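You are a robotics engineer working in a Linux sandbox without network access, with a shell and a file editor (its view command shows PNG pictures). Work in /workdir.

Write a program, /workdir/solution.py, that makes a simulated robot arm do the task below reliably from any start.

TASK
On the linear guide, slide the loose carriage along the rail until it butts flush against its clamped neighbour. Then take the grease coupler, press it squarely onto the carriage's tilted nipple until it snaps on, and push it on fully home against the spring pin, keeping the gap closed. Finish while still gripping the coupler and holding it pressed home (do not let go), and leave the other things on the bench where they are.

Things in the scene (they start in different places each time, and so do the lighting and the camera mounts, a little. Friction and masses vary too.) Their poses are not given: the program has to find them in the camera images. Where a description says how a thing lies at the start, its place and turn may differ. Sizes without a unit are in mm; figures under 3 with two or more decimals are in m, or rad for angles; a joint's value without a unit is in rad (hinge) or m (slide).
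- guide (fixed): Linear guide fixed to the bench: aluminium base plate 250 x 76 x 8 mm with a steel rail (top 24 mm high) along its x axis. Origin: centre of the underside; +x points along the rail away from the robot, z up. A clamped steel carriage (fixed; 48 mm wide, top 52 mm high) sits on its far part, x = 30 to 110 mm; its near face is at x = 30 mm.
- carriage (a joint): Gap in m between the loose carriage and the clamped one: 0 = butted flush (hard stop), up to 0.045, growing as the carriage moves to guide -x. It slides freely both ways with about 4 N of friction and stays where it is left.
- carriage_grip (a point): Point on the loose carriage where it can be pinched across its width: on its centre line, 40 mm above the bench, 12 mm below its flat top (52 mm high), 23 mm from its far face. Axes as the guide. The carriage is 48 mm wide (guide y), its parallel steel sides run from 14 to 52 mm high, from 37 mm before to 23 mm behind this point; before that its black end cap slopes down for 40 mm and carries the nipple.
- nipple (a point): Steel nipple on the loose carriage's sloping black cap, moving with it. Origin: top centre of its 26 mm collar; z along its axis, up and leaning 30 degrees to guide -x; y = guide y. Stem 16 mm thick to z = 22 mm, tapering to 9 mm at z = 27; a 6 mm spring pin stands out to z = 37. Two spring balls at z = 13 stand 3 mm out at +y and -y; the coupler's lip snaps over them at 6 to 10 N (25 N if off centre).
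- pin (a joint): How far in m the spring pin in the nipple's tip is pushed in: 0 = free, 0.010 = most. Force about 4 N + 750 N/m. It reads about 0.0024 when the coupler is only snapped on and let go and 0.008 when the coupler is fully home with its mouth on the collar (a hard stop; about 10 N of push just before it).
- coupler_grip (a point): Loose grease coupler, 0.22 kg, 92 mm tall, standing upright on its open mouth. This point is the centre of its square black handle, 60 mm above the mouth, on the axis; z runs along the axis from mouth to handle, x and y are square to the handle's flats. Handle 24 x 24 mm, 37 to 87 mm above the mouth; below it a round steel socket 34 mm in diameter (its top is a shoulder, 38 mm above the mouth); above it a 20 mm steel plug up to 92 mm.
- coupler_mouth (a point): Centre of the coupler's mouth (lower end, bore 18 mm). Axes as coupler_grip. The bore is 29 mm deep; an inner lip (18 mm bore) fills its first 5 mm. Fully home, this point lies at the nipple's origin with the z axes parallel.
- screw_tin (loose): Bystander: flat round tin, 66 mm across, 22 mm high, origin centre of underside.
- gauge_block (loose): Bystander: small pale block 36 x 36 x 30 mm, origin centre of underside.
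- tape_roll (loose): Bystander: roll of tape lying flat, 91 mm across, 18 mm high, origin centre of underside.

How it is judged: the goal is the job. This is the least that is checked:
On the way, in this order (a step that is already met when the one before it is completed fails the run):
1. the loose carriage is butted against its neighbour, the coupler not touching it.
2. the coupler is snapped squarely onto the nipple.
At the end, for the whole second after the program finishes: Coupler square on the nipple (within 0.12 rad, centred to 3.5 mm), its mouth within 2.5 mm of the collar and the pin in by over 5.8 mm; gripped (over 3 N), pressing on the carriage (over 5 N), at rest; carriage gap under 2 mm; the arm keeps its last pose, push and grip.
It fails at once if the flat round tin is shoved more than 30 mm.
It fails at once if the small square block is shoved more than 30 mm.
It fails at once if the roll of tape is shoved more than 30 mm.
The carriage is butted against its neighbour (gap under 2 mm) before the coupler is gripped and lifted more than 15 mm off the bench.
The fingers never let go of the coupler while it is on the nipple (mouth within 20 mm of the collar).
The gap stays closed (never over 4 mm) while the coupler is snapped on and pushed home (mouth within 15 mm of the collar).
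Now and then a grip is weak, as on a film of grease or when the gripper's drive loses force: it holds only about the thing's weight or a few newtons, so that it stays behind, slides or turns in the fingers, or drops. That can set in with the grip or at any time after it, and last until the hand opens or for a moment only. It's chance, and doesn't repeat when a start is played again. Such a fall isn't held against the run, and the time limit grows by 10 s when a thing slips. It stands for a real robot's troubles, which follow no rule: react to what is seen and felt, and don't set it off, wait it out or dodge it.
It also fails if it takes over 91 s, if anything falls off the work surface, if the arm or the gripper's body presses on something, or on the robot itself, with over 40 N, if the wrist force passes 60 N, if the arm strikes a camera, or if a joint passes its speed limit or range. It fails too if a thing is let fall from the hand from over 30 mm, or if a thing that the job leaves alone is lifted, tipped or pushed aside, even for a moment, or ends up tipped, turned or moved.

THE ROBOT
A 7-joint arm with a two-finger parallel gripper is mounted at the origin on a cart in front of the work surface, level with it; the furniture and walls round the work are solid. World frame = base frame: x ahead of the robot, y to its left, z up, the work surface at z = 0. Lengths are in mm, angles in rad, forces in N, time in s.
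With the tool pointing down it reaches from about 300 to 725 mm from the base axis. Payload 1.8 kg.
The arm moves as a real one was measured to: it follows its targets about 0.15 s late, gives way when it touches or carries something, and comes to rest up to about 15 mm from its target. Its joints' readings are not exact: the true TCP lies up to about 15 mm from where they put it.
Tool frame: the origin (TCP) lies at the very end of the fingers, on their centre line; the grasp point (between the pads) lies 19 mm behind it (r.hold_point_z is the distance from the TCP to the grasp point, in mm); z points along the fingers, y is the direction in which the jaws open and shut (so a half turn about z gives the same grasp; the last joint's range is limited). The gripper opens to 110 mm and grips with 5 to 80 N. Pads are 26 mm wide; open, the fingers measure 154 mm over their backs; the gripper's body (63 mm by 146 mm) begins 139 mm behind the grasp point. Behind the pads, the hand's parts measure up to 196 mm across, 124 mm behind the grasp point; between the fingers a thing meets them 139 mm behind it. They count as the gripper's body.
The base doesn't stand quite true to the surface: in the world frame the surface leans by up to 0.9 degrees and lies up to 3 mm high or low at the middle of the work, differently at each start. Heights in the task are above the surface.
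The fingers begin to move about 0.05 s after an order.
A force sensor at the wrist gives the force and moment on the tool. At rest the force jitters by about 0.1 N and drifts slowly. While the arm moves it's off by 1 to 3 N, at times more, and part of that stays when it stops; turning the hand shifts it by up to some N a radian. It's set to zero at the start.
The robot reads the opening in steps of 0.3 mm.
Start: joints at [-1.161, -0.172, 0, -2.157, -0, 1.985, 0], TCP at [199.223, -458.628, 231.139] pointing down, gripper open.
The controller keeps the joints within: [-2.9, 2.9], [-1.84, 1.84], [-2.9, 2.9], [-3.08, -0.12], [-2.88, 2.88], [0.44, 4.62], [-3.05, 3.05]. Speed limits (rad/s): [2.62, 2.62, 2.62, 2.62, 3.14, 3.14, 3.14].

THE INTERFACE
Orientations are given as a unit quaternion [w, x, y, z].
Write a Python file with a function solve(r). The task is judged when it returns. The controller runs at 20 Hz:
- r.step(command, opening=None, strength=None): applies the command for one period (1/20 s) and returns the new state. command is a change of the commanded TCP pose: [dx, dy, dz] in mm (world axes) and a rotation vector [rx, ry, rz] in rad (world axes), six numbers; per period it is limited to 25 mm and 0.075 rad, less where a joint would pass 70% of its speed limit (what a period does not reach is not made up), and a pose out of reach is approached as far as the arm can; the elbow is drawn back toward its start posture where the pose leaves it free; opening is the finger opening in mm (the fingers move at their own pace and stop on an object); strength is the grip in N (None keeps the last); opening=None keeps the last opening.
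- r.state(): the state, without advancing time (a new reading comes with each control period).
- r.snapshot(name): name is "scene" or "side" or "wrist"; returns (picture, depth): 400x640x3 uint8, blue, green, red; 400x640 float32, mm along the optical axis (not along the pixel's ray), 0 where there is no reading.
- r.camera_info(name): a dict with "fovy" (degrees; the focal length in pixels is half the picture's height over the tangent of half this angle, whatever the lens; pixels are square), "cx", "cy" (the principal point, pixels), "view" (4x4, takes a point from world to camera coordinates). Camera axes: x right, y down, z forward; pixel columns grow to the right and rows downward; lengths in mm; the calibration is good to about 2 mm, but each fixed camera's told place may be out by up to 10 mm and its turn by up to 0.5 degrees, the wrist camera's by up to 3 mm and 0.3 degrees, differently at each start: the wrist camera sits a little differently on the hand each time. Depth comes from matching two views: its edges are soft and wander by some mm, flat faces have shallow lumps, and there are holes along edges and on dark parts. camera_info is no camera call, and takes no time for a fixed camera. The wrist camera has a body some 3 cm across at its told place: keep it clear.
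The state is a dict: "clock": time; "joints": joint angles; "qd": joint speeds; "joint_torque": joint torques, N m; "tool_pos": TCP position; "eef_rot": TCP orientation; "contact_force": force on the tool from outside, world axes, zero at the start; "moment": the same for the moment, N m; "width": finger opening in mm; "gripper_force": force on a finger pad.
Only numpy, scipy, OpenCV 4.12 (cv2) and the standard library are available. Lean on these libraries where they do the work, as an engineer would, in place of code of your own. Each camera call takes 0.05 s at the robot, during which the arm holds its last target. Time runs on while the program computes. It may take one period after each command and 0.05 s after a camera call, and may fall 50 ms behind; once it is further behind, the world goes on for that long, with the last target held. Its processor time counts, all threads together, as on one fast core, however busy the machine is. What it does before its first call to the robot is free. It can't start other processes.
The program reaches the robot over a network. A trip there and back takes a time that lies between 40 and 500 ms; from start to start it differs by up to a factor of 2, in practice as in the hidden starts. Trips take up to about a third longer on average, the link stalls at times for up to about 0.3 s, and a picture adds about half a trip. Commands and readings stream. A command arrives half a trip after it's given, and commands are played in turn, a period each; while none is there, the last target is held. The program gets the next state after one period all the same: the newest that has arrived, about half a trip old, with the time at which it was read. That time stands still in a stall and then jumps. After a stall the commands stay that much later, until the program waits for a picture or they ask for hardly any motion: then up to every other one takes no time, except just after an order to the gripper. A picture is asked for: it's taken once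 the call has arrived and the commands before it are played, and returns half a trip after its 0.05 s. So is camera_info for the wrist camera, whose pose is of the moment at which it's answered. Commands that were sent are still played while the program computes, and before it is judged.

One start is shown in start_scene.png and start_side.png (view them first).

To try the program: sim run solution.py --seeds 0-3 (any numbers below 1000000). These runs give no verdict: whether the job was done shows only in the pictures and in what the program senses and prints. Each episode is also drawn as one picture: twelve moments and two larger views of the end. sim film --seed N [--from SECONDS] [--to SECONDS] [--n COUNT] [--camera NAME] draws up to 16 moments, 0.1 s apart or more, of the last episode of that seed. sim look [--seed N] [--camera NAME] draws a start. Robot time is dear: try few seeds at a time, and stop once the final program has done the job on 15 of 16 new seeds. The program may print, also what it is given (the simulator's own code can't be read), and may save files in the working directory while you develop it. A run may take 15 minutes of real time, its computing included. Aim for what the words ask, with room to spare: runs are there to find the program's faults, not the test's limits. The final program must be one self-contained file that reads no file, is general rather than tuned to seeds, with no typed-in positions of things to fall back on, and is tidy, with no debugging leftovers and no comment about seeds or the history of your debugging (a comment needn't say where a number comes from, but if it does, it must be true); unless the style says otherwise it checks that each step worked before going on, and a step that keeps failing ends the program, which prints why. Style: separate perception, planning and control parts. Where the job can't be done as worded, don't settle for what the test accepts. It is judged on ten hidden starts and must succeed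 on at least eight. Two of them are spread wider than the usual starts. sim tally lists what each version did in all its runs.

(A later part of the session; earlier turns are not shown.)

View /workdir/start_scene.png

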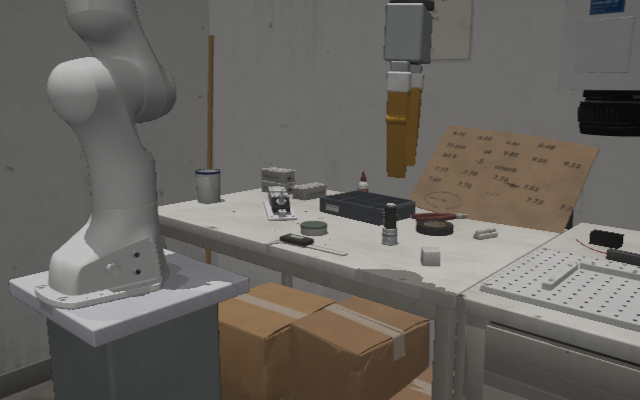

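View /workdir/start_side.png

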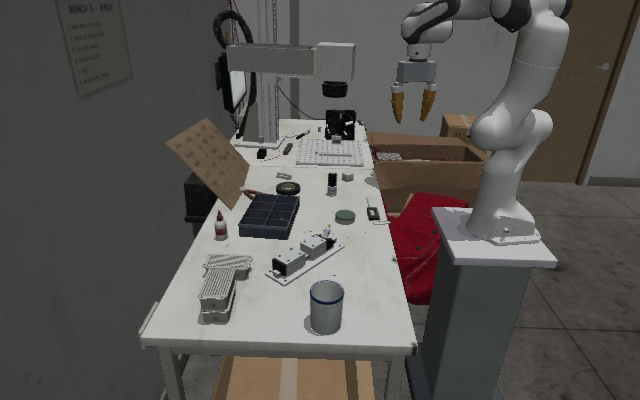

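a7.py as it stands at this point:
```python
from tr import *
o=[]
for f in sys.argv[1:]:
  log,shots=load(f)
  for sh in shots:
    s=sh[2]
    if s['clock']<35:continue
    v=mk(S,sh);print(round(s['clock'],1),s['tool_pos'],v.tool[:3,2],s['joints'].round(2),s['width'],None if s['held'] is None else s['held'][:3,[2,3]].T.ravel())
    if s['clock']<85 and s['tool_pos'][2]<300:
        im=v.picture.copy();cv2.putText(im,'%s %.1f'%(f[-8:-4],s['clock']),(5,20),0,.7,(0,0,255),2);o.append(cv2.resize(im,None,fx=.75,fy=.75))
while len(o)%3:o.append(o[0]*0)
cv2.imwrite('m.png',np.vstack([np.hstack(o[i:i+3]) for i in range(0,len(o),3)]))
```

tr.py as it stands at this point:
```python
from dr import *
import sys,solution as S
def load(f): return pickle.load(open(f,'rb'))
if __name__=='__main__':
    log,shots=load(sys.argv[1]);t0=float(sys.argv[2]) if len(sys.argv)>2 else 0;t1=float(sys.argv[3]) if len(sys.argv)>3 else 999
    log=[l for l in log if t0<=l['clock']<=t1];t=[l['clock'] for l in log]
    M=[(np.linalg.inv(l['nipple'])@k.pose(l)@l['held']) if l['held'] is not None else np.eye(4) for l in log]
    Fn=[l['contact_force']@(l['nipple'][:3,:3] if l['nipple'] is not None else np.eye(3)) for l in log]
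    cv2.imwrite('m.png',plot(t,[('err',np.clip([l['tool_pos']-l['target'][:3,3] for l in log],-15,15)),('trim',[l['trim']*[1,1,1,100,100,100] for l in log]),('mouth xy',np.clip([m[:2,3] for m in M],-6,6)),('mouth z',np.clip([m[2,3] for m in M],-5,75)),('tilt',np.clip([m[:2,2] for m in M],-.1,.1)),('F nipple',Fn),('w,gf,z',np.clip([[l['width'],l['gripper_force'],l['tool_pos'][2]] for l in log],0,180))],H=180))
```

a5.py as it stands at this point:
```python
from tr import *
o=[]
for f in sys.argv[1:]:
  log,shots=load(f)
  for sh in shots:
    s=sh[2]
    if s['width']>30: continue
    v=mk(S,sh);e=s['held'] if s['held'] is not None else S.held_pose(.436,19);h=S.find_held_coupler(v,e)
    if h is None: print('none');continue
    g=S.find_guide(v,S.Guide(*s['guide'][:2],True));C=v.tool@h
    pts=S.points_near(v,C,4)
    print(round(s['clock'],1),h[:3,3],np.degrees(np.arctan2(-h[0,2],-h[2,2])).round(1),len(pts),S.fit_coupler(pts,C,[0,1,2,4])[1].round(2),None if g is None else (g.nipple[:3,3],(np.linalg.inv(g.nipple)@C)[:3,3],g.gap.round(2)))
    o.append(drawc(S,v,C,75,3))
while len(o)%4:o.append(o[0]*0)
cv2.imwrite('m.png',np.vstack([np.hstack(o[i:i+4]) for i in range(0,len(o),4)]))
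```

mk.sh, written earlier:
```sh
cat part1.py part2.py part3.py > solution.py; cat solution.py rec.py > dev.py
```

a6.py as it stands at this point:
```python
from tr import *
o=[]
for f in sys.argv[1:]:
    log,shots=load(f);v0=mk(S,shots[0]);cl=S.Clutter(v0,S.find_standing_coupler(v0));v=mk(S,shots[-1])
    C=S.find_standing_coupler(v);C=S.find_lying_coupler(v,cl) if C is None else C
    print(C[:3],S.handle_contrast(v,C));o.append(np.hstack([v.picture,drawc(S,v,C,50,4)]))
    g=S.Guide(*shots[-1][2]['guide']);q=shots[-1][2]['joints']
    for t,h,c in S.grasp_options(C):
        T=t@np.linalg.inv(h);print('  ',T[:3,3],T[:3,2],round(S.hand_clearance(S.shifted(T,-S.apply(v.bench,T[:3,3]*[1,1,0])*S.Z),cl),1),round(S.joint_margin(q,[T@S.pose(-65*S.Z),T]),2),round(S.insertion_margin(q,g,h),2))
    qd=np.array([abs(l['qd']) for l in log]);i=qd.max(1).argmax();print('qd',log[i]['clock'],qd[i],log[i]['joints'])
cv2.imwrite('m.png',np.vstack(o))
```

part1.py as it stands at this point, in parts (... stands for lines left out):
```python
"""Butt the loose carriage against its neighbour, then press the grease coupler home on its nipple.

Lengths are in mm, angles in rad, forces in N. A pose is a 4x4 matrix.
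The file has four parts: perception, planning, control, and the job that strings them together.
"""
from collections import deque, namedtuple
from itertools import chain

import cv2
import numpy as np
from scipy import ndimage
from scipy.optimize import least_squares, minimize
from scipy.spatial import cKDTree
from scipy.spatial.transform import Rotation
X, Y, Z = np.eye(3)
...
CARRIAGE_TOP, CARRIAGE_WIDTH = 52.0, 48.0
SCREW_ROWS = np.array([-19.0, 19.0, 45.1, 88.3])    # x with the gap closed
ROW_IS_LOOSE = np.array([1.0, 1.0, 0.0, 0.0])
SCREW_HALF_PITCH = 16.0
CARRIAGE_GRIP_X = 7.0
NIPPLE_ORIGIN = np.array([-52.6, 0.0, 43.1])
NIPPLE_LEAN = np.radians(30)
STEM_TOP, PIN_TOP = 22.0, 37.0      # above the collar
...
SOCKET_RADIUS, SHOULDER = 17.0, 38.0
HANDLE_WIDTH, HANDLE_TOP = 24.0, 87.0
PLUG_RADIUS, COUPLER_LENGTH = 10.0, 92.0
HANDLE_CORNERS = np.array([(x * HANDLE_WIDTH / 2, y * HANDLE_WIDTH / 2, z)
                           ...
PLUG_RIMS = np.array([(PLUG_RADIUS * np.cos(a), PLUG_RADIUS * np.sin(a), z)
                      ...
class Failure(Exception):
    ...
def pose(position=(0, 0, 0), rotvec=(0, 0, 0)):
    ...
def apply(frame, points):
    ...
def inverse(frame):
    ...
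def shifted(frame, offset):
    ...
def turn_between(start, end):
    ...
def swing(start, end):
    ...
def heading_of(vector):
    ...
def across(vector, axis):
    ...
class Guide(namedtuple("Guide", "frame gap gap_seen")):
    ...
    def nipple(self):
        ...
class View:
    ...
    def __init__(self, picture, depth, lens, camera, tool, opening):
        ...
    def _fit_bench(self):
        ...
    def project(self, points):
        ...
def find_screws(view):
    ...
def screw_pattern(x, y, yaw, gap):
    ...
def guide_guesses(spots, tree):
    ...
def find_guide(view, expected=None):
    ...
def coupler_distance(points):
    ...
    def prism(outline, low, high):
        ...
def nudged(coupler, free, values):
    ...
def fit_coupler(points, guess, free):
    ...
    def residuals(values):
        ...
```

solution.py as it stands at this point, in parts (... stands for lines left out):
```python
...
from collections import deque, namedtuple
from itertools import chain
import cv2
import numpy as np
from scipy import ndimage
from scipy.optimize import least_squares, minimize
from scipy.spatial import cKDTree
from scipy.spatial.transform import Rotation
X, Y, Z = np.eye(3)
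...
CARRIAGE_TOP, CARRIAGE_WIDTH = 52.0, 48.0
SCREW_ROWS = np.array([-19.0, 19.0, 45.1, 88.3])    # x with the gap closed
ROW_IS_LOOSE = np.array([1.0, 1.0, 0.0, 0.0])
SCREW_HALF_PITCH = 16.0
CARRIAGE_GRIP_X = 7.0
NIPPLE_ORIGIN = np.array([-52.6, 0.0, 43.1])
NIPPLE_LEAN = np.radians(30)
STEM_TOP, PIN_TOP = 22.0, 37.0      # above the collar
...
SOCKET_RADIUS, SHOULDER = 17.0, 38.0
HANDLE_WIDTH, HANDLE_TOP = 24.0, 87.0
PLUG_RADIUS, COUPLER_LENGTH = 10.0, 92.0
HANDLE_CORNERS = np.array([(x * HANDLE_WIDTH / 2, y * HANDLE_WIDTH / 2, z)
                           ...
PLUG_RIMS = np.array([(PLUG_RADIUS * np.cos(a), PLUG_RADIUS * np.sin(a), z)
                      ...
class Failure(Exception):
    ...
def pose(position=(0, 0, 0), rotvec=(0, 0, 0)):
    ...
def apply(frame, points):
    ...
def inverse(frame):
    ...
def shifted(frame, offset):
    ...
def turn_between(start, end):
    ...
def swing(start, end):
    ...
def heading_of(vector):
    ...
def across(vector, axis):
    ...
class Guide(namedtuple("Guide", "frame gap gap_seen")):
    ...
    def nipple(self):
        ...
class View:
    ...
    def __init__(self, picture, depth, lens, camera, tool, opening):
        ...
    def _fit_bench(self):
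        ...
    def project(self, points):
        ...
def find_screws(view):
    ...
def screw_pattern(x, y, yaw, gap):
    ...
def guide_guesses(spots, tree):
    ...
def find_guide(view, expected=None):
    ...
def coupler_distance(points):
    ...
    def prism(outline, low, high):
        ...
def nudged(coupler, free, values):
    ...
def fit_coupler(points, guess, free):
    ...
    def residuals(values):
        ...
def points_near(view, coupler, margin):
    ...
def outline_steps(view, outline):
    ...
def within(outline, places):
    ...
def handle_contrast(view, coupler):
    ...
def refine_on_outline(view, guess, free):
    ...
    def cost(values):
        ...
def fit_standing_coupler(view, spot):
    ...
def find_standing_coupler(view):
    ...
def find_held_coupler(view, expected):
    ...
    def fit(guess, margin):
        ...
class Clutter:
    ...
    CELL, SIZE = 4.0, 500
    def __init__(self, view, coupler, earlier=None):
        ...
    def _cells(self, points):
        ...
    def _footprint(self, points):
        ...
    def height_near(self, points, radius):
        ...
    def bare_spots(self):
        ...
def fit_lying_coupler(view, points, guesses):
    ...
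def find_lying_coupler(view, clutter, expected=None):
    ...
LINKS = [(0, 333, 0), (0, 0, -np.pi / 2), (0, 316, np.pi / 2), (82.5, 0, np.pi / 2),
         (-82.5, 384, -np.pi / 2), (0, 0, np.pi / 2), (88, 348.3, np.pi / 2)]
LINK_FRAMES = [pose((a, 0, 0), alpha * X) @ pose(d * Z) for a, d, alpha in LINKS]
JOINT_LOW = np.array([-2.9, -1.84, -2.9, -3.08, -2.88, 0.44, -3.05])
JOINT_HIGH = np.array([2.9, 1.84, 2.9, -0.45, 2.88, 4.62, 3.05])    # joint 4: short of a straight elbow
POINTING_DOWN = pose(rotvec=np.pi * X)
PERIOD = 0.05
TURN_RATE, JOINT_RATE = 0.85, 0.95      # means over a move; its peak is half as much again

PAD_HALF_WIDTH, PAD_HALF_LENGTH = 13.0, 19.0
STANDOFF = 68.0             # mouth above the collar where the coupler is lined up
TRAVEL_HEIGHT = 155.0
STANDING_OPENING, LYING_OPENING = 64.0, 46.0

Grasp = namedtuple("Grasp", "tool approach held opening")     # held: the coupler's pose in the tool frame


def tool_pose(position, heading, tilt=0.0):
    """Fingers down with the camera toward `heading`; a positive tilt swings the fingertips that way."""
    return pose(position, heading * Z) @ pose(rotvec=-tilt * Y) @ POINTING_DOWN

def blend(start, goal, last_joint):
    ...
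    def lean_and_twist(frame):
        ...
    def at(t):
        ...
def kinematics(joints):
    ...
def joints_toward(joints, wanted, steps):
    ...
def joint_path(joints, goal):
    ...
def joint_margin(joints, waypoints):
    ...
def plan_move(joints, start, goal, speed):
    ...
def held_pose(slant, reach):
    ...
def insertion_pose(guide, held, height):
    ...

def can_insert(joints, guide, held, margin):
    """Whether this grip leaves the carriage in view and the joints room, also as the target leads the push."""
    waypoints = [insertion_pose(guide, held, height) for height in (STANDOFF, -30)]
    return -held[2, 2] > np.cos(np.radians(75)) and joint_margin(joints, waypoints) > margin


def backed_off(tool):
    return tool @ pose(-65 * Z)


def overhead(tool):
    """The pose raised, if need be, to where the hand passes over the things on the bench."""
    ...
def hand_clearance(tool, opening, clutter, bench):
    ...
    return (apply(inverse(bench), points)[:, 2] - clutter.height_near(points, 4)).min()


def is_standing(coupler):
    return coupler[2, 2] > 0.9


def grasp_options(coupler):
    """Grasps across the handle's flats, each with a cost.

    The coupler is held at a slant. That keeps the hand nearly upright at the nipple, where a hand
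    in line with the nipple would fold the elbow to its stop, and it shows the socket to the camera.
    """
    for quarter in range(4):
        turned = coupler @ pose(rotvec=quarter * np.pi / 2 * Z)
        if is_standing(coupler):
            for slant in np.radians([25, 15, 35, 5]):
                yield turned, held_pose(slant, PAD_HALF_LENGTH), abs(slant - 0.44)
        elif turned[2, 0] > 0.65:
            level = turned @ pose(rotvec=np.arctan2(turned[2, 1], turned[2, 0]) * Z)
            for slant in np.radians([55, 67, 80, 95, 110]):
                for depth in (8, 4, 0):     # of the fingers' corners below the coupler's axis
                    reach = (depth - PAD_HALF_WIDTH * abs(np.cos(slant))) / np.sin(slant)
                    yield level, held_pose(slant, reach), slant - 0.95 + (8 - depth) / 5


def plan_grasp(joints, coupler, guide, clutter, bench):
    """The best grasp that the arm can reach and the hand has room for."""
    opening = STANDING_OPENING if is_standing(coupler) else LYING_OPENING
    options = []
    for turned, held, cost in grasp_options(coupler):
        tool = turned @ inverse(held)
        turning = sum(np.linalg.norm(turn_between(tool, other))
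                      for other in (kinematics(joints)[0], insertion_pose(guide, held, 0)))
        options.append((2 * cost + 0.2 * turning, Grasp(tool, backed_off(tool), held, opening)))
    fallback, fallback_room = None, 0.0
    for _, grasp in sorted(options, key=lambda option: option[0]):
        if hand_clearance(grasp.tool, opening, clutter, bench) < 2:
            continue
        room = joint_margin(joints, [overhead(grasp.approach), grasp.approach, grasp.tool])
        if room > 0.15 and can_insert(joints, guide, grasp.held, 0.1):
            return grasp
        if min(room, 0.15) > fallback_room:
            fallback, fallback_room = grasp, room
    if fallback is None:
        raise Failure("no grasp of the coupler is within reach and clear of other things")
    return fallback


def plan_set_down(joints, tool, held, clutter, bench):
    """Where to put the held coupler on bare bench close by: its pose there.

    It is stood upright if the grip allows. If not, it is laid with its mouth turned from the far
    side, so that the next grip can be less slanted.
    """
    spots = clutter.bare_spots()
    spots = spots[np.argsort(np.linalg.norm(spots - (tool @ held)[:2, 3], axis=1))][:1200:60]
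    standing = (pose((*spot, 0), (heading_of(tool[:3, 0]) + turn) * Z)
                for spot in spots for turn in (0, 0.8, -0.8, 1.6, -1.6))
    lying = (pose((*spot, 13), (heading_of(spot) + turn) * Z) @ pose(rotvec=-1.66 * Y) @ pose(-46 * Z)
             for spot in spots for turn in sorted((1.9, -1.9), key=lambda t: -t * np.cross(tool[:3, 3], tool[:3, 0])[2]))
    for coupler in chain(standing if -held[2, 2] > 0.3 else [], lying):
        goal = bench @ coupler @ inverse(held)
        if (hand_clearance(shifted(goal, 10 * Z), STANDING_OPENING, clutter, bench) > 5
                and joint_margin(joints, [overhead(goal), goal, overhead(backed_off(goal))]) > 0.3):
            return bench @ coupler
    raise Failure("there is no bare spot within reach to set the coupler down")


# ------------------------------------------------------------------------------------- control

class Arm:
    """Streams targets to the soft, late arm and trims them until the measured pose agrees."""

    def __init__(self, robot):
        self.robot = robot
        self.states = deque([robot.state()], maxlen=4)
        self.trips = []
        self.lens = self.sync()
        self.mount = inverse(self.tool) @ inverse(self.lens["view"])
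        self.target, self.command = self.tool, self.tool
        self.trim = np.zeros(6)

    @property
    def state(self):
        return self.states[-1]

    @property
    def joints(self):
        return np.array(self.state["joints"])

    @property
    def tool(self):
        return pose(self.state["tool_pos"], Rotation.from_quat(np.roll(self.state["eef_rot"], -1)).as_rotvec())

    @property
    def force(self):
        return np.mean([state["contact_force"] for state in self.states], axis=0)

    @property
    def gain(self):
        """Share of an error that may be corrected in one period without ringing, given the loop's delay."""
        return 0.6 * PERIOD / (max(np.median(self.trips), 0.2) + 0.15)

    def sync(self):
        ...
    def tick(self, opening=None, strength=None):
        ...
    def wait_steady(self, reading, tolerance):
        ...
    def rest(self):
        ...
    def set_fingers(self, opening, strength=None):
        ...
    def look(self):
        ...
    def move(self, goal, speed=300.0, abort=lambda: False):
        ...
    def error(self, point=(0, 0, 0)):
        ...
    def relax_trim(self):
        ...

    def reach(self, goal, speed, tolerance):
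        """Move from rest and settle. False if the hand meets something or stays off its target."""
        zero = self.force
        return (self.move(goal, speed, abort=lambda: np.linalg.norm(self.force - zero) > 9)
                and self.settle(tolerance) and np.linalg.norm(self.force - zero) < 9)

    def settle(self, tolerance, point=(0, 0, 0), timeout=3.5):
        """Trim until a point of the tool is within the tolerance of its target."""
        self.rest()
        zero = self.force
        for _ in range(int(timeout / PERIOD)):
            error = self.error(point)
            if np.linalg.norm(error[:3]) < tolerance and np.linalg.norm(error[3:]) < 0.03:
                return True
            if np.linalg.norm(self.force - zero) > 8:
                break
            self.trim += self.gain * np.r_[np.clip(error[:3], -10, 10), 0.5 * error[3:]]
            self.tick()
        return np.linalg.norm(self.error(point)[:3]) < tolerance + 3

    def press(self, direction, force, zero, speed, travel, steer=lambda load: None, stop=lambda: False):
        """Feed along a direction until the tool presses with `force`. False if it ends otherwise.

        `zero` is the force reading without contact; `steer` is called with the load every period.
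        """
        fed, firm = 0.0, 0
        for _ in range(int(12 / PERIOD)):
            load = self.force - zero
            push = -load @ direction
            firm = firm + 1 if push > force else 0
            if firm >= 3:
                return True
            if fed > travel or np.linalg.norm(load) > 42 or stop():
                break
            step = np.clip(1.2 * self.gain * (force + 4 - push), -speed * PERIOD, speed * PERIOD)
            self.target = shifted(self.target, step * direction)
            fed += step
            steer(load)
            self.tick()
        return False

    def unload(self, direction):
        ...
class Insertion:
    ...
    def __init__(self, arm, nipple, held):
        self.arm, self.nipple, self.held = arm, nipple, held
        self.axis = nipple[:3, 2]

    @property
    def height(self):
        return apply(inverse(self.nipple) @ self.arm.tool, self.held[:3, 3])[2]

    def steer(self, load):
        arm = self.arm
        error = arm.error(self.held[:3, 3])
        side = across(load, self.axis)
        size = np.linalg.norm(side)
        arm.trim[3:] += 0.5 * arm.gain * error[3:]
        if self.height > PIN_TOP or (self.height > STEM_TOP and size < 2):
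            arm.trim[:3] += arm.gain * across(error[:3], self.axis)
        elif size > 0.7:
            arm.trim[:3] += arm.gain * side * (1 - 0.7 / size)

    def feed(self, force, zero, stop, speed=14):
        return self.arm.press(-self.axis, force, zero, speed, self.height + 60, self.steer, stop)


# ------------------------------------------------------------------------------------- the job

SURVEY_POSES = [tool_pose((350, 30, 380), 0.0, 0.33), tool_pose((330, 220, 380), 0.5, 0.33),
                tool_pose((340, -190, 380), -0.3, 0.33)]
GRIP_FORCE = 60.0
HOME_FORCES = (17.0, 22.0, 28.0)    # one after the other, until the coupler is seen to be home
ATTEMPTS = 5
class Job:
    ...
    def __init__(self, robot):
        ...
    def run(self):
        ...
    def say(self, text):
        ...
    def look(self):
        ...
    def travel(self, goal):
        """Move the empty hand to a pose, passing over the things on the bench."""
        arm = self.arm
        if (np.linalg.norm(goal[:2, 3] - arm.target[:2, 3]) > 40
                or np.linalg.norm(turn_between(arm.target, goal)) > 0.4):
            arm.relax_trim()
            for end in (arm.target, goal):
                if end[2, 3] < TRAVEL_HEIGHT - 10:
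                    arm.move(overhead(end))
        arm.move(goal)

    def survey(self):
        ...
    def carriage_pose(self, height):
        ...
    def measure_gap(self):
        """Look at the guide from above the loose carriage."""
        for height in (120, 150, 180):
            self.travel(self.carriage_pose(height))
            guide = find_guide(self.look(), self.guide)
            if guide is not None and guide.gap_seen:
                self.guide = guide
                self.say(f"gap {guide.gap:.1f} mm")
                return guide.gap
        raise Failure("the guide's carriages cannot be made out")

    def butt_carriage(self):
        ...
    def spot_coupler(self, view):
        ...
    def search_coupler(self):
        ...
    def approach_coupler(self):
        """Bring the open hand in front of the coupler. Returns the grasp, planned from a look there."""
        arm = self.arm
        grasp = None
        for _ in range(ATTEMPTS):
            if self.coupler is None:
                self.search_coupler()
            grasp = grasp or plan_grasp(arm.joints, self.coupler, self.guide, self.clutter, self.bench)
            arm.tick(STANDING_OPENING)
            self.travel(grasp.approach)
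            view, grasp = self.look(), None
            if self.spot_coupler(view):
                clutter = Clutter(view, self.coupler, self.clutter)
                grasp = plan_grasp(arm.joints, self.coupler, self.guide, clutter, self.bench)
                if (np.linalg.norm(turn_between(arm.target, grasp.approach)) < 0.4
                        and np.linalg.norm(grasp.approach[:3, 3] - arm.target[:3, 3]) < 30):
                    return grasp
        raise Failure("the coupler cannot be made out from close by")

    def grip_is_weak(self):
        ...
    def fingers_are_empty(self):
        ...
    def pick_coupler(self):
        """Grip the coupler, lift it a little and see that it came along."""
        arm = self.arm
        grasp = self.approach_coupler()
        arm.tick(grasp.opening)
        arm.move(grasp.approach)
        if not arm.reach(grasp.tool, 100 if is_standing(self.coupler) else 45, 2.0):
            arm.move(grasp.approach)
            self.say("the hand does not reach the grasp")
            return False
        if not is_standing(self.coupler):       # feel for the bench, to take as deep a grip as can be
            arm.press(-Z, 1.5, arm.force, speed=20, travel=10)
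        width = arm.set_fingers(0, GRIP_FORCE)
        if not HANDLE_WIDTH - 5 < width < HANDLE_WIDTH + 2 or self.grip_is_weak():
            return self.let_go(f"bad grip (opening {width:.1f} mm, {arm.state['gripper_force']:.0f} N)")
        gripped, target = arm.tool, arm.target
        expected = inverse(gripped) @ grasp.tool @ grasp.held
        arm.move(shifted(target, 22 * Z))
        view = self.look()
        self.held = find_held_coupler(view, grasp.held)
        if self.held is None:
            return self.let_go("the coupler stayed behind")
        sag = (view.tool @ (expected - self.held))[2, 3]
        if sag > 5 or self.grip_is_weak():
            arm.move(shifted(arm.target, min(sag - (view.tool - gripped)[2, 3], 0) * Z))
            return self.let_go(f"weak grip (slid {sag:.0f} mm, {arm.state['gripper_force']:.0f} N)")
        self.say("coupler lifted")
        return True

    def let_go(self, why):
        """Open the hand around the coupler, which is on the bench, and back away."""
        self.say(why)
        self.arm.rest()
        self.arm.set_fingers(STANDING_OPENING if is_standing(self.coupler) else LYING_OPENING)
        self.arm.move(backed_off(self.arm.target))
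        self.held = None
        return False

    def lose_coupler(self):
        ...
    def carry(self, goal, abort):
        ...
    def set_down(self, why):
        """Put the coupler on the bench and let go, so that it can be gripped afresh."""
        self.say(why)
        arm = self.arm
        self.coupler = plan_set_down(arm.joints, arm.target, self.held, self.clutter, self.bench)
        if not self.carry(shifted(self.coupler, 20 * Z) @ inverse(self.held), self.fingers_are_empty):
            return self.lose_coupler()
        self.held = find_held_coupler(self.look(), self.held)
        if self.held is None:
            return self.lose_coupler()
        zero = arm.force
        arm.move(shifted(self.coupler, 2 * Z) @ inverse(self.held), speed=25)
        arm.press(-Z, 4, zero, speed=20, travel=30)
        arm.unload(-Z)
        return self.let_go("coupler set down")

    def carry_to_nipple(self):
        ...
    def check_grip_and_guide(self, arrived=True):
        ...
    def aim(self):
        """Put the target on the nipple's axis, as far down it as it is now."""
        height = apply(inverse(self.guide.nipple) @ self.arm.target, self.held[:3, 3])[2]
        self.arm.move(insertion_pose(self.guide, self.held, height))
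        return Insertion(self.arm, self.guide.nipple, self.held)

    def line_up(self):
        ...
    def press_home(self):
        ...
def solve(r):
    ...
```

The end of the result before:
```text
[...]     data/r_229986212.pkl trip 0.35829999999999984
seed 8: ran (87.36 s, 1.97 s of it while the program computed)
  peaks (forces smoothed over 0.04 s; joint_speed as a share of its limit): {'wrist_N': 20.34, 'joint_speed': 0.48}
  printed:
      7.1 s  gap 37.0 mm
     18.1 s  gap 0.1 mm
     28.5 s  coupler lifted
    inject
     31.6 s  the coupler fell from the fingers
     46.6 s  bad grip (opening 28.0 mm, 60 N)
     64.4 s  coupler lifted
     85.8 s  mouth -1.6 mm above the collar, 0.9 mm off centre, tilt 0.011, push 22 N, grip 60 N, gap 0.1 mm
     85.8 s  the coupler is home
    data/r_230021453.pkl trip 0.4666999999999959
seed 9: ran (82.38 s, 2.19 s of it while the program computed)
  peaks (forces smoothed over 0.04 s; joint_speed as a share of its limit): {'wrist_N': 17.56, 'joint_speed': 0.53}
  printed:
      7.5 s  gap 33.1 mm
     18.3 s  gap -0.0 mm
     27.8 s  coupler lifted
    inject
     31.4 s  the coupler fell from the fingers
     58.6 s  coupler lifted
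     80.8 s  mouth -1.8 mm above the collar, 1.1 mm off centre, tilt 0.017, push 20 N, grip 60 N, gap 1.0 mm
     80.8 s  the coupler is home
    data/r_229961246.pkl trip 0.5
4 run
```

```bash
cd /workdir; sed -i "s/S.Guide(\*shots\[-1\]\[2\]\['guide'\])/S.Guide(*shots[-1][2]['guide'][:2],True)/; s/round(S.hand_clearance(.*cl),1)/round(S.hand_clearance(T,46,cl,v.bench),1)/; s/round(S.insertion_margin(q,g,h),2)/S.can_insert(q,g,h,.1),round(S.joint_margin(q,[S.overhead(S.backed_off(T))]),2)/" a6.py; python3 a6.py data/r_229502371.pkl; cp m.png m2.png; python3 a7.py data/r_230021453.pkl data/r_229961246.pkl; cp m.png m3.png; python3 tr.py data/r_229961246.pkl 55;cp m.png m4.png; python3 a5.py data/r_229986212.pkl data/r_229961246.pkl
```

View /workdir/m2.png

View /workdir/m3.png

View /workdir/m4.png

```text
[[   0.051    0.958    0.283  522.027]
 [   0.069   -0.286    0.956 -235.642]
 [   0.996   -0.029   -0.08    32.519]] 0.5030419291786007
   [ 536.912 -185.364   27.747] [-0.181 -0.611 -0.77 ] -12.6 0.63 True 0.75
   [ 537.003 -185.056   31.734] [-0.181 -0.611 -0.77 ] -8.6 0.63 True 0.75
   [ 537.094 -184.748   35.721] [-0.181 -0.611 -0.77 ] -4.6 0.64 True 0.75
   [ 537.23  -184.288   25.272] [-0.132 -0.444 -0.886] -15.0 0.8 True 0.93
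   [ 537.322 -183.98    29.259] [-0.132 -0.444 -0.886] -11.0 0.81 True 0.93
   [ 537.413 -183.672   33.246] [-0.132 -0.444 -0.886] -7.1 0.81 True 0.93
   [ 537.403 -183.706   22.392] [-0.072 -0.242 -0.968] -17.9 0.96 False 1.05
   [ 537.494 -183.398   26.379] [-0.072 -0.242 -0.968] -13.9 0.96 False 1.05
   [ 537.585 -183.09    30.366] [-0.072 -0.242 -0.968] -10.0 0.96 False 1.05
   [ 537.419 -183.651   21.259] [ 0.002  0.007 -1.   ] -21.2 0.93 False 1.04
   [ 537.51  -183.343   25.246] [ 0.002  0.007 -1.   ] -17.2 0.93 False 1.04
   [ 537.601 -183.035   29.233] [ 0.002  0.007 -1.   ] -13.3 0.93 False 1.04
   [ 537.287 -184.098   24.621] [ 0.075  0.254 -0.964] -21.2 0.98 False 1.09
   [ 537.378 -183.79    28.608] [ 0.075  0.254 -0.964] -17.2 0.98 False 1.09
   [ 537.469 -183.482   32.595] [ 0.075  0.254 -0.964] -13.3 0.98 False 1.09
qd 5.65 [0.185 1.353 0.144 0.772 0.367 0.194 0.001] [ 0.028 -0.306  0.348 -2.308  0.074  2.147 -0.068]
35.1 [348.516  30.407 381.046] [ 0.321  0.002 -0.947] [-0.09 -1.01  0.12 -2.5   0.11  1.82 -0.03] 109.888 None
40.2 [ 457.86  -211.71    97.645] [-0.096 -0.235 -0.967] [-0.49  0.02  0.2  -2.32 -0.34  2.28  1.78] 63.92 None
50.5 [ 485.082 -215.031   96.276] [-0.047 -0.295 -0.954] [-0.25  0.05 -0.02 -2.3  -0.42  2.34  1.88] 63.92 None
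54.7 [ 574.038 -213.848   72.763] [-0.188 -0.632 -0.752] [ 0.03  0.5  -0.07 -1.82 -0.73  1.98  2.21] 63.92 None
64.4 [ 575.545 -250.077   27.289] [-0.144 -0.637 -0.757] [ 0.12  0.56 -0.25 -1.88 -0.72  2.18  2.23] 21.76 None
69.7 [459.819  80.428 143.051] [-0.262 -0.287 -0.921] [ 0.21  0.15  0.11 -1.99 -0.21  1.78 -0.36] 21.76 [-0.805 -0.    -0.593 45.007  0.286 24.44 ]
77.4 [460.411  91.612 129.83 ] [-0.26  -0.311 -0.914] [ 0.34  0.19  0.   -1.98 -0.21  1.8  -0.36] 21.76 [-0.806 -0.    -0.591 45.326  0.122 24.499]
85.8 [473.466 109.871  88.307] [-0.265 -0.314 -0.912] [ 0.39  0.3  -0.03 -1.94 -0.2   1.86 -0.33] 21.76 [-0.807 -0.    -0.59  45.134  0.059 24.212]
40.7 [597.523 148.172  76.764] [-0.089 -0.492 -0.866] [ 0.4   0.63  0.08 -1.49 -0.46  1.76  2.37] 63.92 None
45.4 [577.684 117.005  74.784] [ 0.011  0.221 -0.975] [ 0.11  0.24 -0.   -2.1   0.31  2.34  1.61] 63.92 None
50.0 [585.458 162.587  80.543] [-0.088 -0.498 -0.863] [ 0.53  0.61 -0.04 -1.51 -0.39  1.76  2.34] 63.92 None
58.6 [590.723 139.872  21.395] [-0.06  -0.469 -0.881] [ 0.56  0.63 -0.14 -1.64 -0.36  1.97  2.34] 21.76 None
63.9 [424.262  74.531 142.802] [-0.397 -0.425 -0.813] [ 0.35  0.27  0.03 -1.88 -0.26  1.57 -0.3 ] 21.76 [-0.915 -0.    -0.403 52.596  2.245 11.975]
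72.3 [421.72   87.528 128.638] [-0.398 -0.44  -0.805] [ 0.44  0.31 -0.03 -1.87 -0.24  1.59 -0.3 ] 21.76 [-0.916 -0.    -0.4   52.753  2.233 11.895]
80.8 [436.011 103.849  87.308] [-0.4   -0.452 -0.797] [ 0.48  0.43 -0.06 -1.81 -0.23  1.63 -0.28] 21.76 [-0.914 -0.    -0.406 53.002  2.394 12.266]
25.5 [27.884 -0.621 39.53 ] 24.7 3238 0.89 None
none
44.5 [51.965 -0.749  3.761] 79.9 4449 0.78 (array([480.251, 113.156,  54.731]), array([-108.599, -107.668,   53.544]), np.float64(-0.38))
48.3 [52.42  -0.632  3.768] 80.1 4402 0.79 None
63.3 [48.037  0.623 24.037] 54.4 4299 0.85 None
68.3 [48.118  0.522 24.265] 54.2 4035 0.84 (array([482.229, 107.679,  52.38 ]), array([ -0.146, -10.912,  64.206]), np.float64(-0.38))
74.7 [47.862  0.322 24.125] 54.2 3881 0.85 (array([481.943, 108.355,  52.431]), array([ 1.427, -1.545, 47.172]), np.float64(-0.38))
82.8 [49.469  0.039 24.736] 54.5 4685 0.78 (array([481.127, 110.628,  51.807]), array([-0.616, -0.345, -2.29 ]), np.float64(-0.09))
27.8 [26.649  1.92  37.715] 25.5 3380 0.89 (array([461.832, 128.42 ,  41.213]), array([  -0.728, -168.273,  -30.105]), np.float64(0.14))
none
58.6 [52.846  2.227 12.213] 66.1 4781 0.83 (array([456.453, 135.086,  44.14 ]), array([  40.959, -120.724,  -38.18 ]), np.float64(0.07))
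63.9 [52.753  2.233 11.895] 66.4 4566 0.84 (array([465.477, 125.073,  46.716]), array([  2.937, -13.005,  62.427]), np.float64(0.07))
72.3 [53.002  2.394 12.266] 66.1 4570 0.83 (array([464.955, 125.367,  47.082]), array([ 1.454, -1.259, 45.882]), np.float64(0.07))
80.8 [54.857  2.026 12.436] 66.6 5288 0.77 (array([463.553, 127.407,  46.416]), array([-0.89 , -0.581, -1.815]), np.float64(0.96))
```

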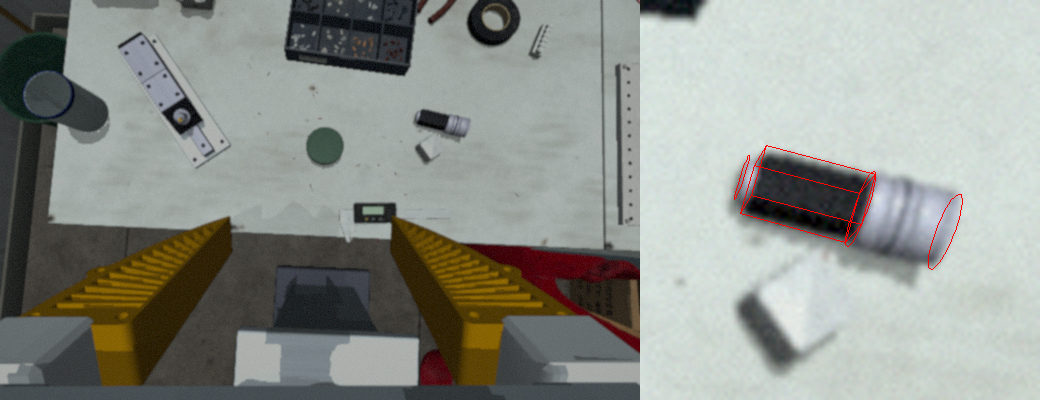

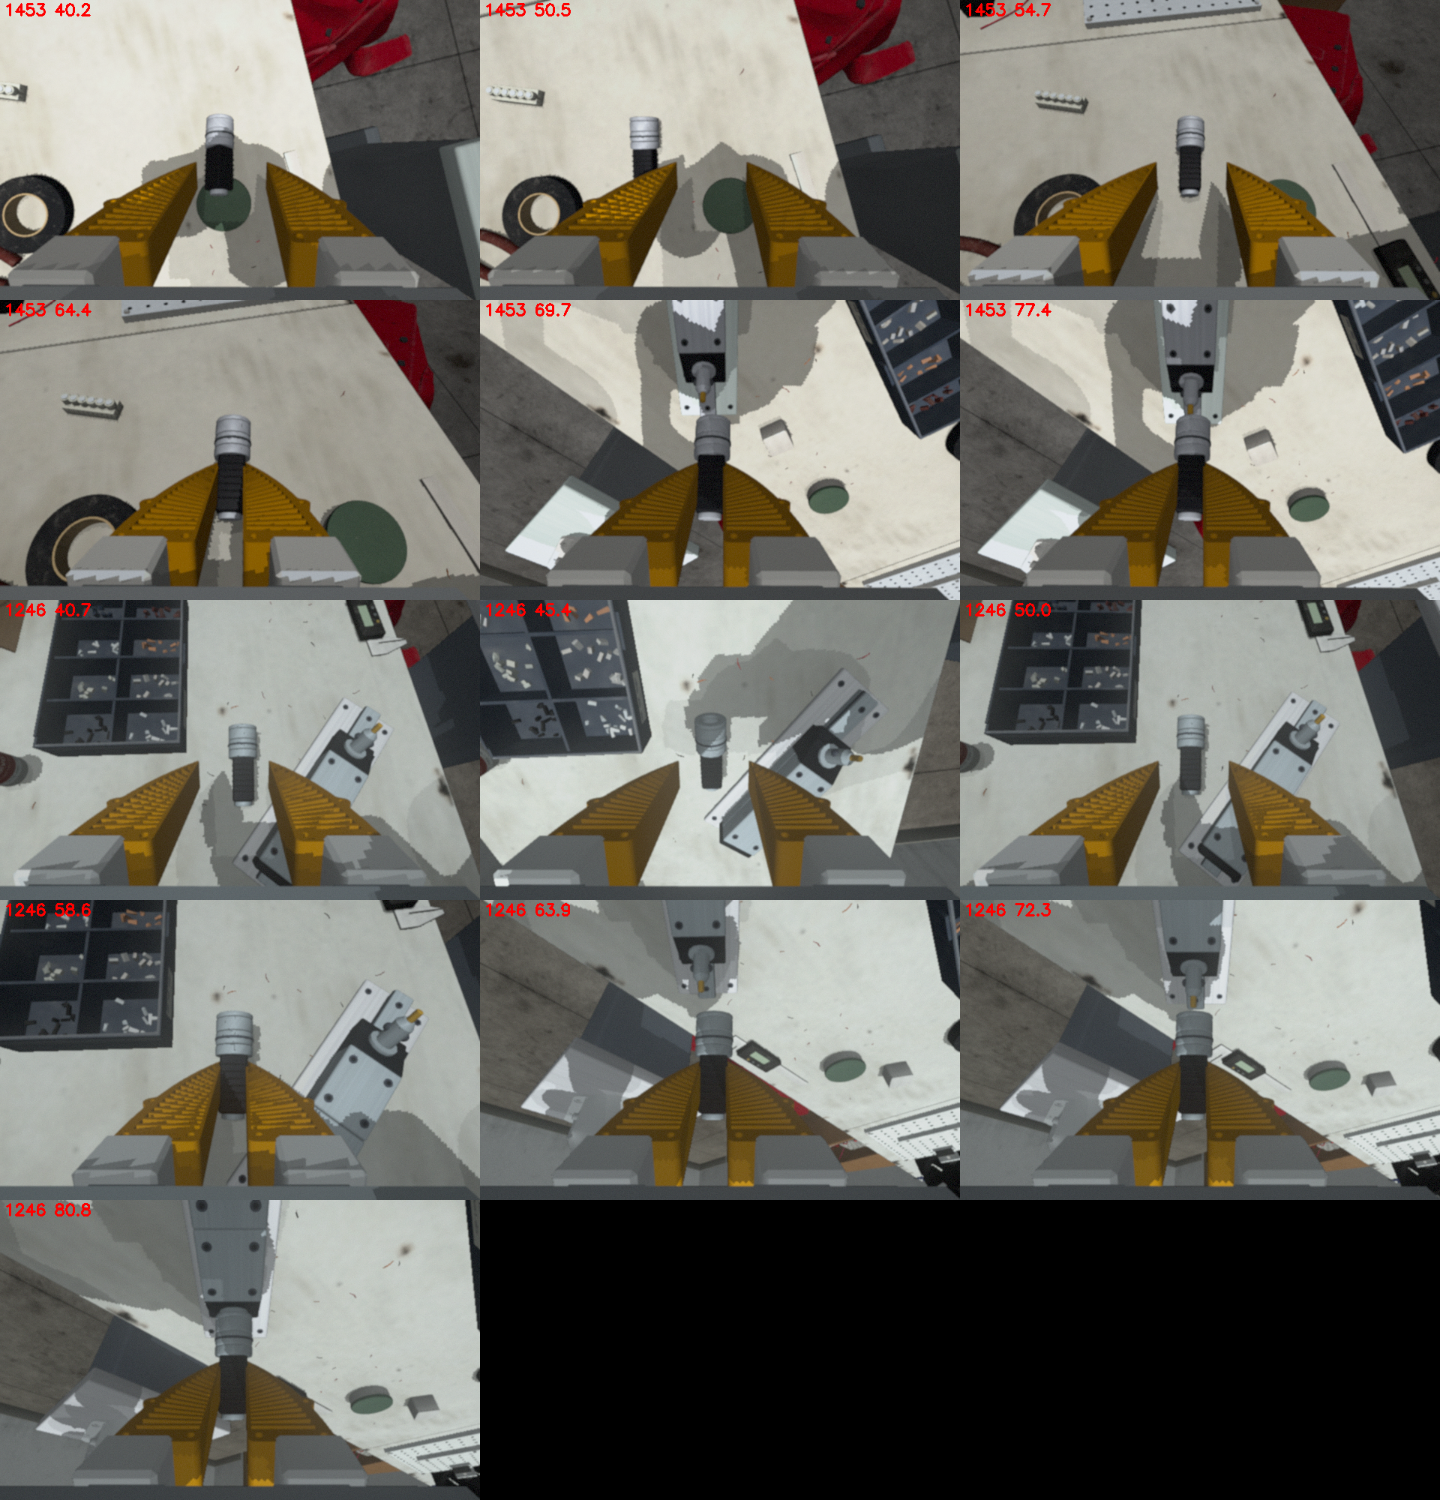

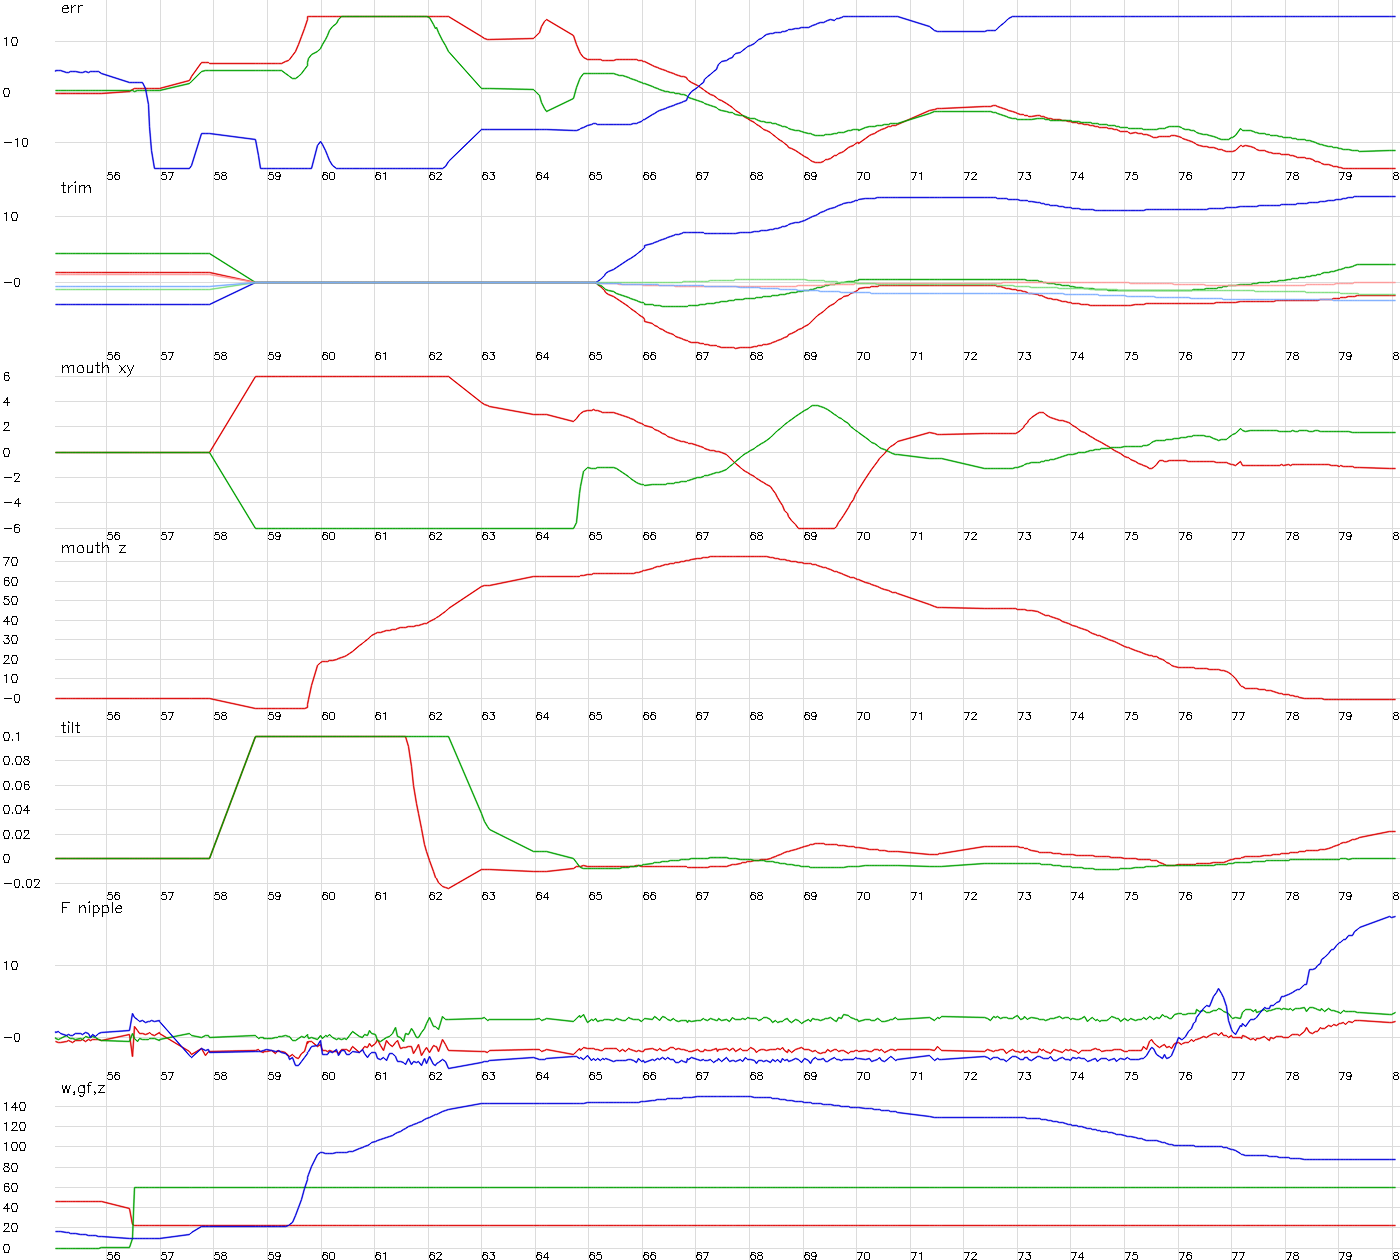

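```bash
cd /workdir; python3 - <<'E'
s=open('part3.py').read()
a=s.index("def grasp_options");b=s.index("def plan_set_down")
s=s[:a]+'''def grasp_options(coupler):
    """Grasps across the handle's flats, each with a cost.

    The coupler is held at a slant. That keeps the hand nearly upright at the nipple, where a hand
    in line with the nipple would fold the elbow to its stop, and it shows the socket to the camera.
    """
    for quarter in range(4):
        turned = coupler @ pose(rotvec=quarter * np.pi / 2 * Z)
        if is_standing(coupler):
            for slant in np.radians([25, 15, 35, 5]):
                held = held_pose(slant, PAD_HALF_LENGTH)
                yield 2 * abs(slant - 0.44), Grasp(turned @ inverse(held), held, OPENING)
        elif turned[2, 0] > 0.65:
            level = turned @ pose(rotvec=np.arctan2(turned[2, 1], turned[2, 0]) * Z)
            # depth: of the fingers' corners below the axis; along: how far toward the plug they move
            for slant, depth, along, opening in product(np.radians([55, 67, 80, 95, 110]), (8, 3), (0, 20), (46, 36)):
                reach = (depth - PAD_HALF_WIDTH * abs(np.cos(slant))) / np.sin(slant)
                held = held_pose(slant, reach) @ pose(-along * Z)
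                yield 2 * slant - depth / 4 + along / 20 - opening / 15, Grasp(level @ inverse(held), held, opening)


def plan_grasp(joints, coupler, guide, clutter, bench):
    """The best grasp that the arm can reach and the hand has room for."""
    def total_cost(option):
        cost, grasp = option
        ends = kinematics(joints)[0], insertion_pose(guide, grasp.held, 0)
        return cost + 0.2 * sum(np.linalg.norm(turn_between(grasp.tool, end)) for end in ends)

    fallback, fallback_room = None, 0.0
    for _, grasp in sorted(grasp_options(coupler), key=total_cost):
        if hand_clearance(grasp.tool, grasp.opening, clutter, bench) < 2:
            continue
        approach = backed_off(grasp.tool)
        room = joint_margin(joints, [overhead(approach), approach, grasp.tool])
        if room > 0.15 and can_insert(joints, guide, grasp.held, 0.1):
            return grasp
        if min(room, 0.15) > fallback_room:
            fallback, fallback_room = grasp, room
    if fallback is None:
        raise Failure("no grasp of the coupler is within reach and clear of other things")
    return fallback


'''+s[b:]
s=s.replace('"tool approach held opening")     #','"tool held opening")    #')
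s=s.replace("STANDING_OPENING, LYING_OPENING = 64.0, 46.0","OPENING = 64.0              # of the fingers around a standing coupler")
s=s.replace("self.arm.set_fingers(STANDING_OPENING if is_standing(self.coupler) else LYING_OPENING)","self.arm.set_fingers(opening)")
s=s.replace("STANDING_OPENING","OPENING")
s=s.replace("def let_go(self, why):","def let_go(self, opening, why):")
s=s.replace('self.let_go(f"bad grip (opening','self.let_go(grasp.opening, f"bad grip (opening').replace('self.let_go("the coupler stayed','self.let_go(grasp.opening, "the coupler stayed').replace('self.let_go(f"weak grip','self.let_go(grasp.opening, f"weak grip').replace('self.let_go("coupler set','self.let_go(OPENING, "coupler set')
s=s.replace("""            self.travel(grasp.approach)
""","""            self.travel(backed_off(grasp.tool))
""")
s=s.replace("""                if (np.linalg.norm(turn_between(arm.target, grasp.approach)) < 0.4
                        and np.linalg.norm(grasp.approach[:3, 3] - arm.target[:3, 3]) < 30):
""","""                if is_near(arm.target, backed_off(grasp.tool)):
""")
s=s.replace("""        if (np.linalg.norm(goal[:2, 3] - arm.target[:2, 3]) > 40
                or np.linalg.norm(turn_between(arm.target, goal)) > 0.4):
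""","""        if not is_near(arm.target, goal):
""")
s=s.replace("def backed_off(tool):",'''def is_near(tool, goal):
    """Whether the hand can go straight from one pose to the other."""
    return np.linalg.norm((goal - tool)[:2, 3]) < 35 and np.linalg.norm(turn_between(tool, goal)) < 0.4


def backed_off(tool):''')
s=s.replace("grasp.approach","backed_off(grasp.tool)")
# the gap measurement follows the carriage straight above it
s=s.replace("""            self.travel(self.carriage_pose(height))
            guide""","""            self.travel(self.carriage_pose(height))
            guide""")
s=s.replace('''    @property
    def gain(self):
        """Share of an error that may be corrected in one period without ringing, given the loop's delay."""
        return 0.6 * PERIOD / (max(np.median(self.trips), 0.2) + 0.15)
''','''    @property
    def delay(self):
        """Periods from a command to the reading that shows it."""
        return (max(np.median(self.trips), 0.2) + 0.15) / PERIOD

    @property
    def gain(self):
        """Share of an error that may be corrected in one period without ringing."""
        return 0.6 / self.delay
''')
s=s.replace("steer=lambda load: None","steer=lambda load: 1.0").replace("`steer` is called with the load every period.","`steer` is called with the load every period\n        and returns the share of the speed to use.").replace("range(int(12 / PERIOD))","range(int(15 / PERIOD))")
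s=s.replace("""            step = np.clip(1.2 * self.gain * (force + 4 - push), -speed * PERIOD, speed * PERIOD)
""","""            step = np.clip(1.2 * self.gain * (force + 4 - push), -speed * PERIOD, steer(load) * speed * PERIOD)
""").replace("            fed += step\n            steer(load)\n","            fed += step\n")
a=s.index("    def steer(self, load)");b=s.index("    def feed(")
s=s[:a]+'''    def steer(self, load):
        arm, height = self.arm, self.height
        error = arm.error(self.held[:3, 3])
        offset, side = across(error[:3], self.axis), across(load, self.axis)
        size = np.linalg.norm(side)
        self.periods += 1
        if self.periods > arm.delay:        # until then the readings are from before the aiming move
            arm.trim[3:] += 0.5 * arm.gain * error[3:]
            if height > PIN_TOP or (height > STEM_TOP and size < 2):
                arm.trim[:3] += arm.gain * offset
            elif size > 0.7:
                arm.trim[:3] += arm.gain * side * (1 - 0.7 / size)
        outside_funnel = height > 30 and np.linalg.norm(offset) > 2 + 0.08 * (height - 30)
        return 0.15 if outside_funnel else 1.0

'''+s[b:]
s=s.replace("        self.axis = nipple[:3, 2]\n","        self.axis = nipple[:3, 2]\n        self.periods = 0\n")
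s=s.replace("""        arm = self.arm
        insertion = self.aim()
        arm.settle(3.5, self.held[:3, 3])
        insertion.feed(5, arm.force, stop""","""        zero = self.arm.force
        insertion = self.aim()
        insertion.feed(6, zero, stop""")
s=s.replace("""def settle(self, tolerance, point=(0, 0, 0), timeout=3.5):
        \"\"\"Trim until a point of the tool is""","""def settle(self, tolerance, timeout=3.5):
        \"\"\"Trim until the tool is""").replace("error = self.error(point)","error = self.error()").replace("self.error(point)[:3]) < tolerance","self.error()[:3]) < tolerance")
s=s.replace("""        self.arm.move(insertion_pose(self.guide, self.held, height))
""","""        self.arm.move(insertion_pose(self.guide, self.held, height))
""")
open('part3.py','w').write(s)
s=open('part1.py').read()
s=s.replace("import chain","import chain, product")
open('part1.py','w').write(s)
E
sh mk.sh; python3 - <<'E'
from tr import *
import time
log,shots=load('data/r_229502371.pkl');v0=mk(S,shots[0]);cl=S.Clutter(v0,S.find_standing_coupler(v0));v=mk(S,shots[-1]);C=S.find_lying_coupler(v,cl)
t=time.time()
print(sorted([round(S.hand_clearance(g.tool,g.opening,cl,v.bench),1) for c,g in S.grasp_options(C)]),time.time()-t)
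E
cat > inj2.py <<'E'

_step=_R.step; _c=Job.press_home; _N=[None]
def _ph(s):
    if _N[0] is None: _N[0]=-int(10+(s.guide.frame[0,3]*7)%50)
    return _c(s)
Job.press_home=_ph
def _s(s,c,o=None,f=None):
    if _N[0] is not None:
        _N[0]+=1
        if _N[0]==0: f=5; print('inject')
    return _step(s,c,o,f)
_R.step=_s
E
cat dev.py inj2.py > dev3.py; sim run dev3.py --seeds 10-12 | tee out.txt | grep -v picture
```

```text
[np.float64(-21.2), np.float64(-21.2), np.float64(-17.9), np.float64(-17.7), np.float64(-17.7), np.float64(-16.3), np.float64(-16.3), np.float64(-15.0), np.float64(-14.0), np.float64(-14.0), np.float64(-13.2), np.float64(-12.9), np.float64(-12.7), np.float64(-12.7), np.float64(-12.6), np.float64(-10.1), np.float64(-9.8), np.float64(-9.0), np.float64(-9.0), np.float64(-8.2), np.float64(-7.6), np.float64(-7.0), np.float64(-4.9), np.float64(-4.5), np.float64(-2.0), np.float64(-1.5), np.float64(0.5), np.float64(2.3), np.float64(3.5), np.float64(3.8), np.float64(3.9), np.float64(3.9), np.float64(4.2), np.float64(4.2), np.float64(7.3), np.float64(8.8), np.float64(8.9), np.float64(8.9), np.float64(9.1), np.float64(9.2)] 0.012246131896972656
seed 10: ran (110.44 s, 3.97 s of it while the program computed)
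  peaks (forces smoothed over 0.04 s; joint_speed as a share of its limit): {'wrist_N': 20.91, 'joint_speed': 0.47}
  printed:
      7.2 s  gap 27.3 mm
     16.8 s  gap -0.4 mm
     25.5 s  coupler lifted
    inject
     44.7 s  the coupler fell from the fingers
     60.0 s  weak grip (slid 9 mm, 60 N)
     70.5 s  weak grip (slid 10 mm, 60 N)
     80.9 s  weak grip (slid 10 mm, 60 N)
     92.8 s  coupler lifted
    108.8 s  mouth -2.5 mm above the collar, 1.1 mm off centre, tilt 0.007, push 23 N, grip 60 N, gap -0.2 mm
    108.8 s  the coupler is home
    data/r_232177400.pkl trip 0.3500000000000014
seed 11: ran (43.33 s, 0.54 s of it while the program computed)
  peaks (forces smoothed over 0.04 s; joint_speed as a share of its limit): {'wrist_N': 22.32, 'joint_speed': 0.48}
  printed:
      7.6 s  gap 18.7 mm
     16.9 s  gap -0.0 mm
     26.0 s  coupler lifted
    inject
     41.8 s  mouth 0.2 mm above the collar, 1.0 mm off centre, tilt 0.010, push 24 N, grip 11 N, gap 0.0 mm
     41.8 s  the coupler is home
    data/r_231100593.pkl trip 0.3791499999999992
seed 12: ran (50.03 s, 0.55 s of it while the program computed)
  peaks (forces smoothed over 0.04 s; joint_speed as a share of its limit): {'wrist_N': 20.98, 'joint_speed': 0.44}
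  printed:
      7.4 s  gap 23.9 mm
     17.8 s  gap 0.1 mm
     29.2 s  coupler lifted
    inject
     48.4 s  mouth 0.2 mm above the collar, 0.4 mm off centre, tilt 0.005, push 23 N, grip 10 N, gap 0.1 mm
     48.4 s  the coupler is home
    data/r_231130004.pkl trip 0.46245000000000047
3 run
```

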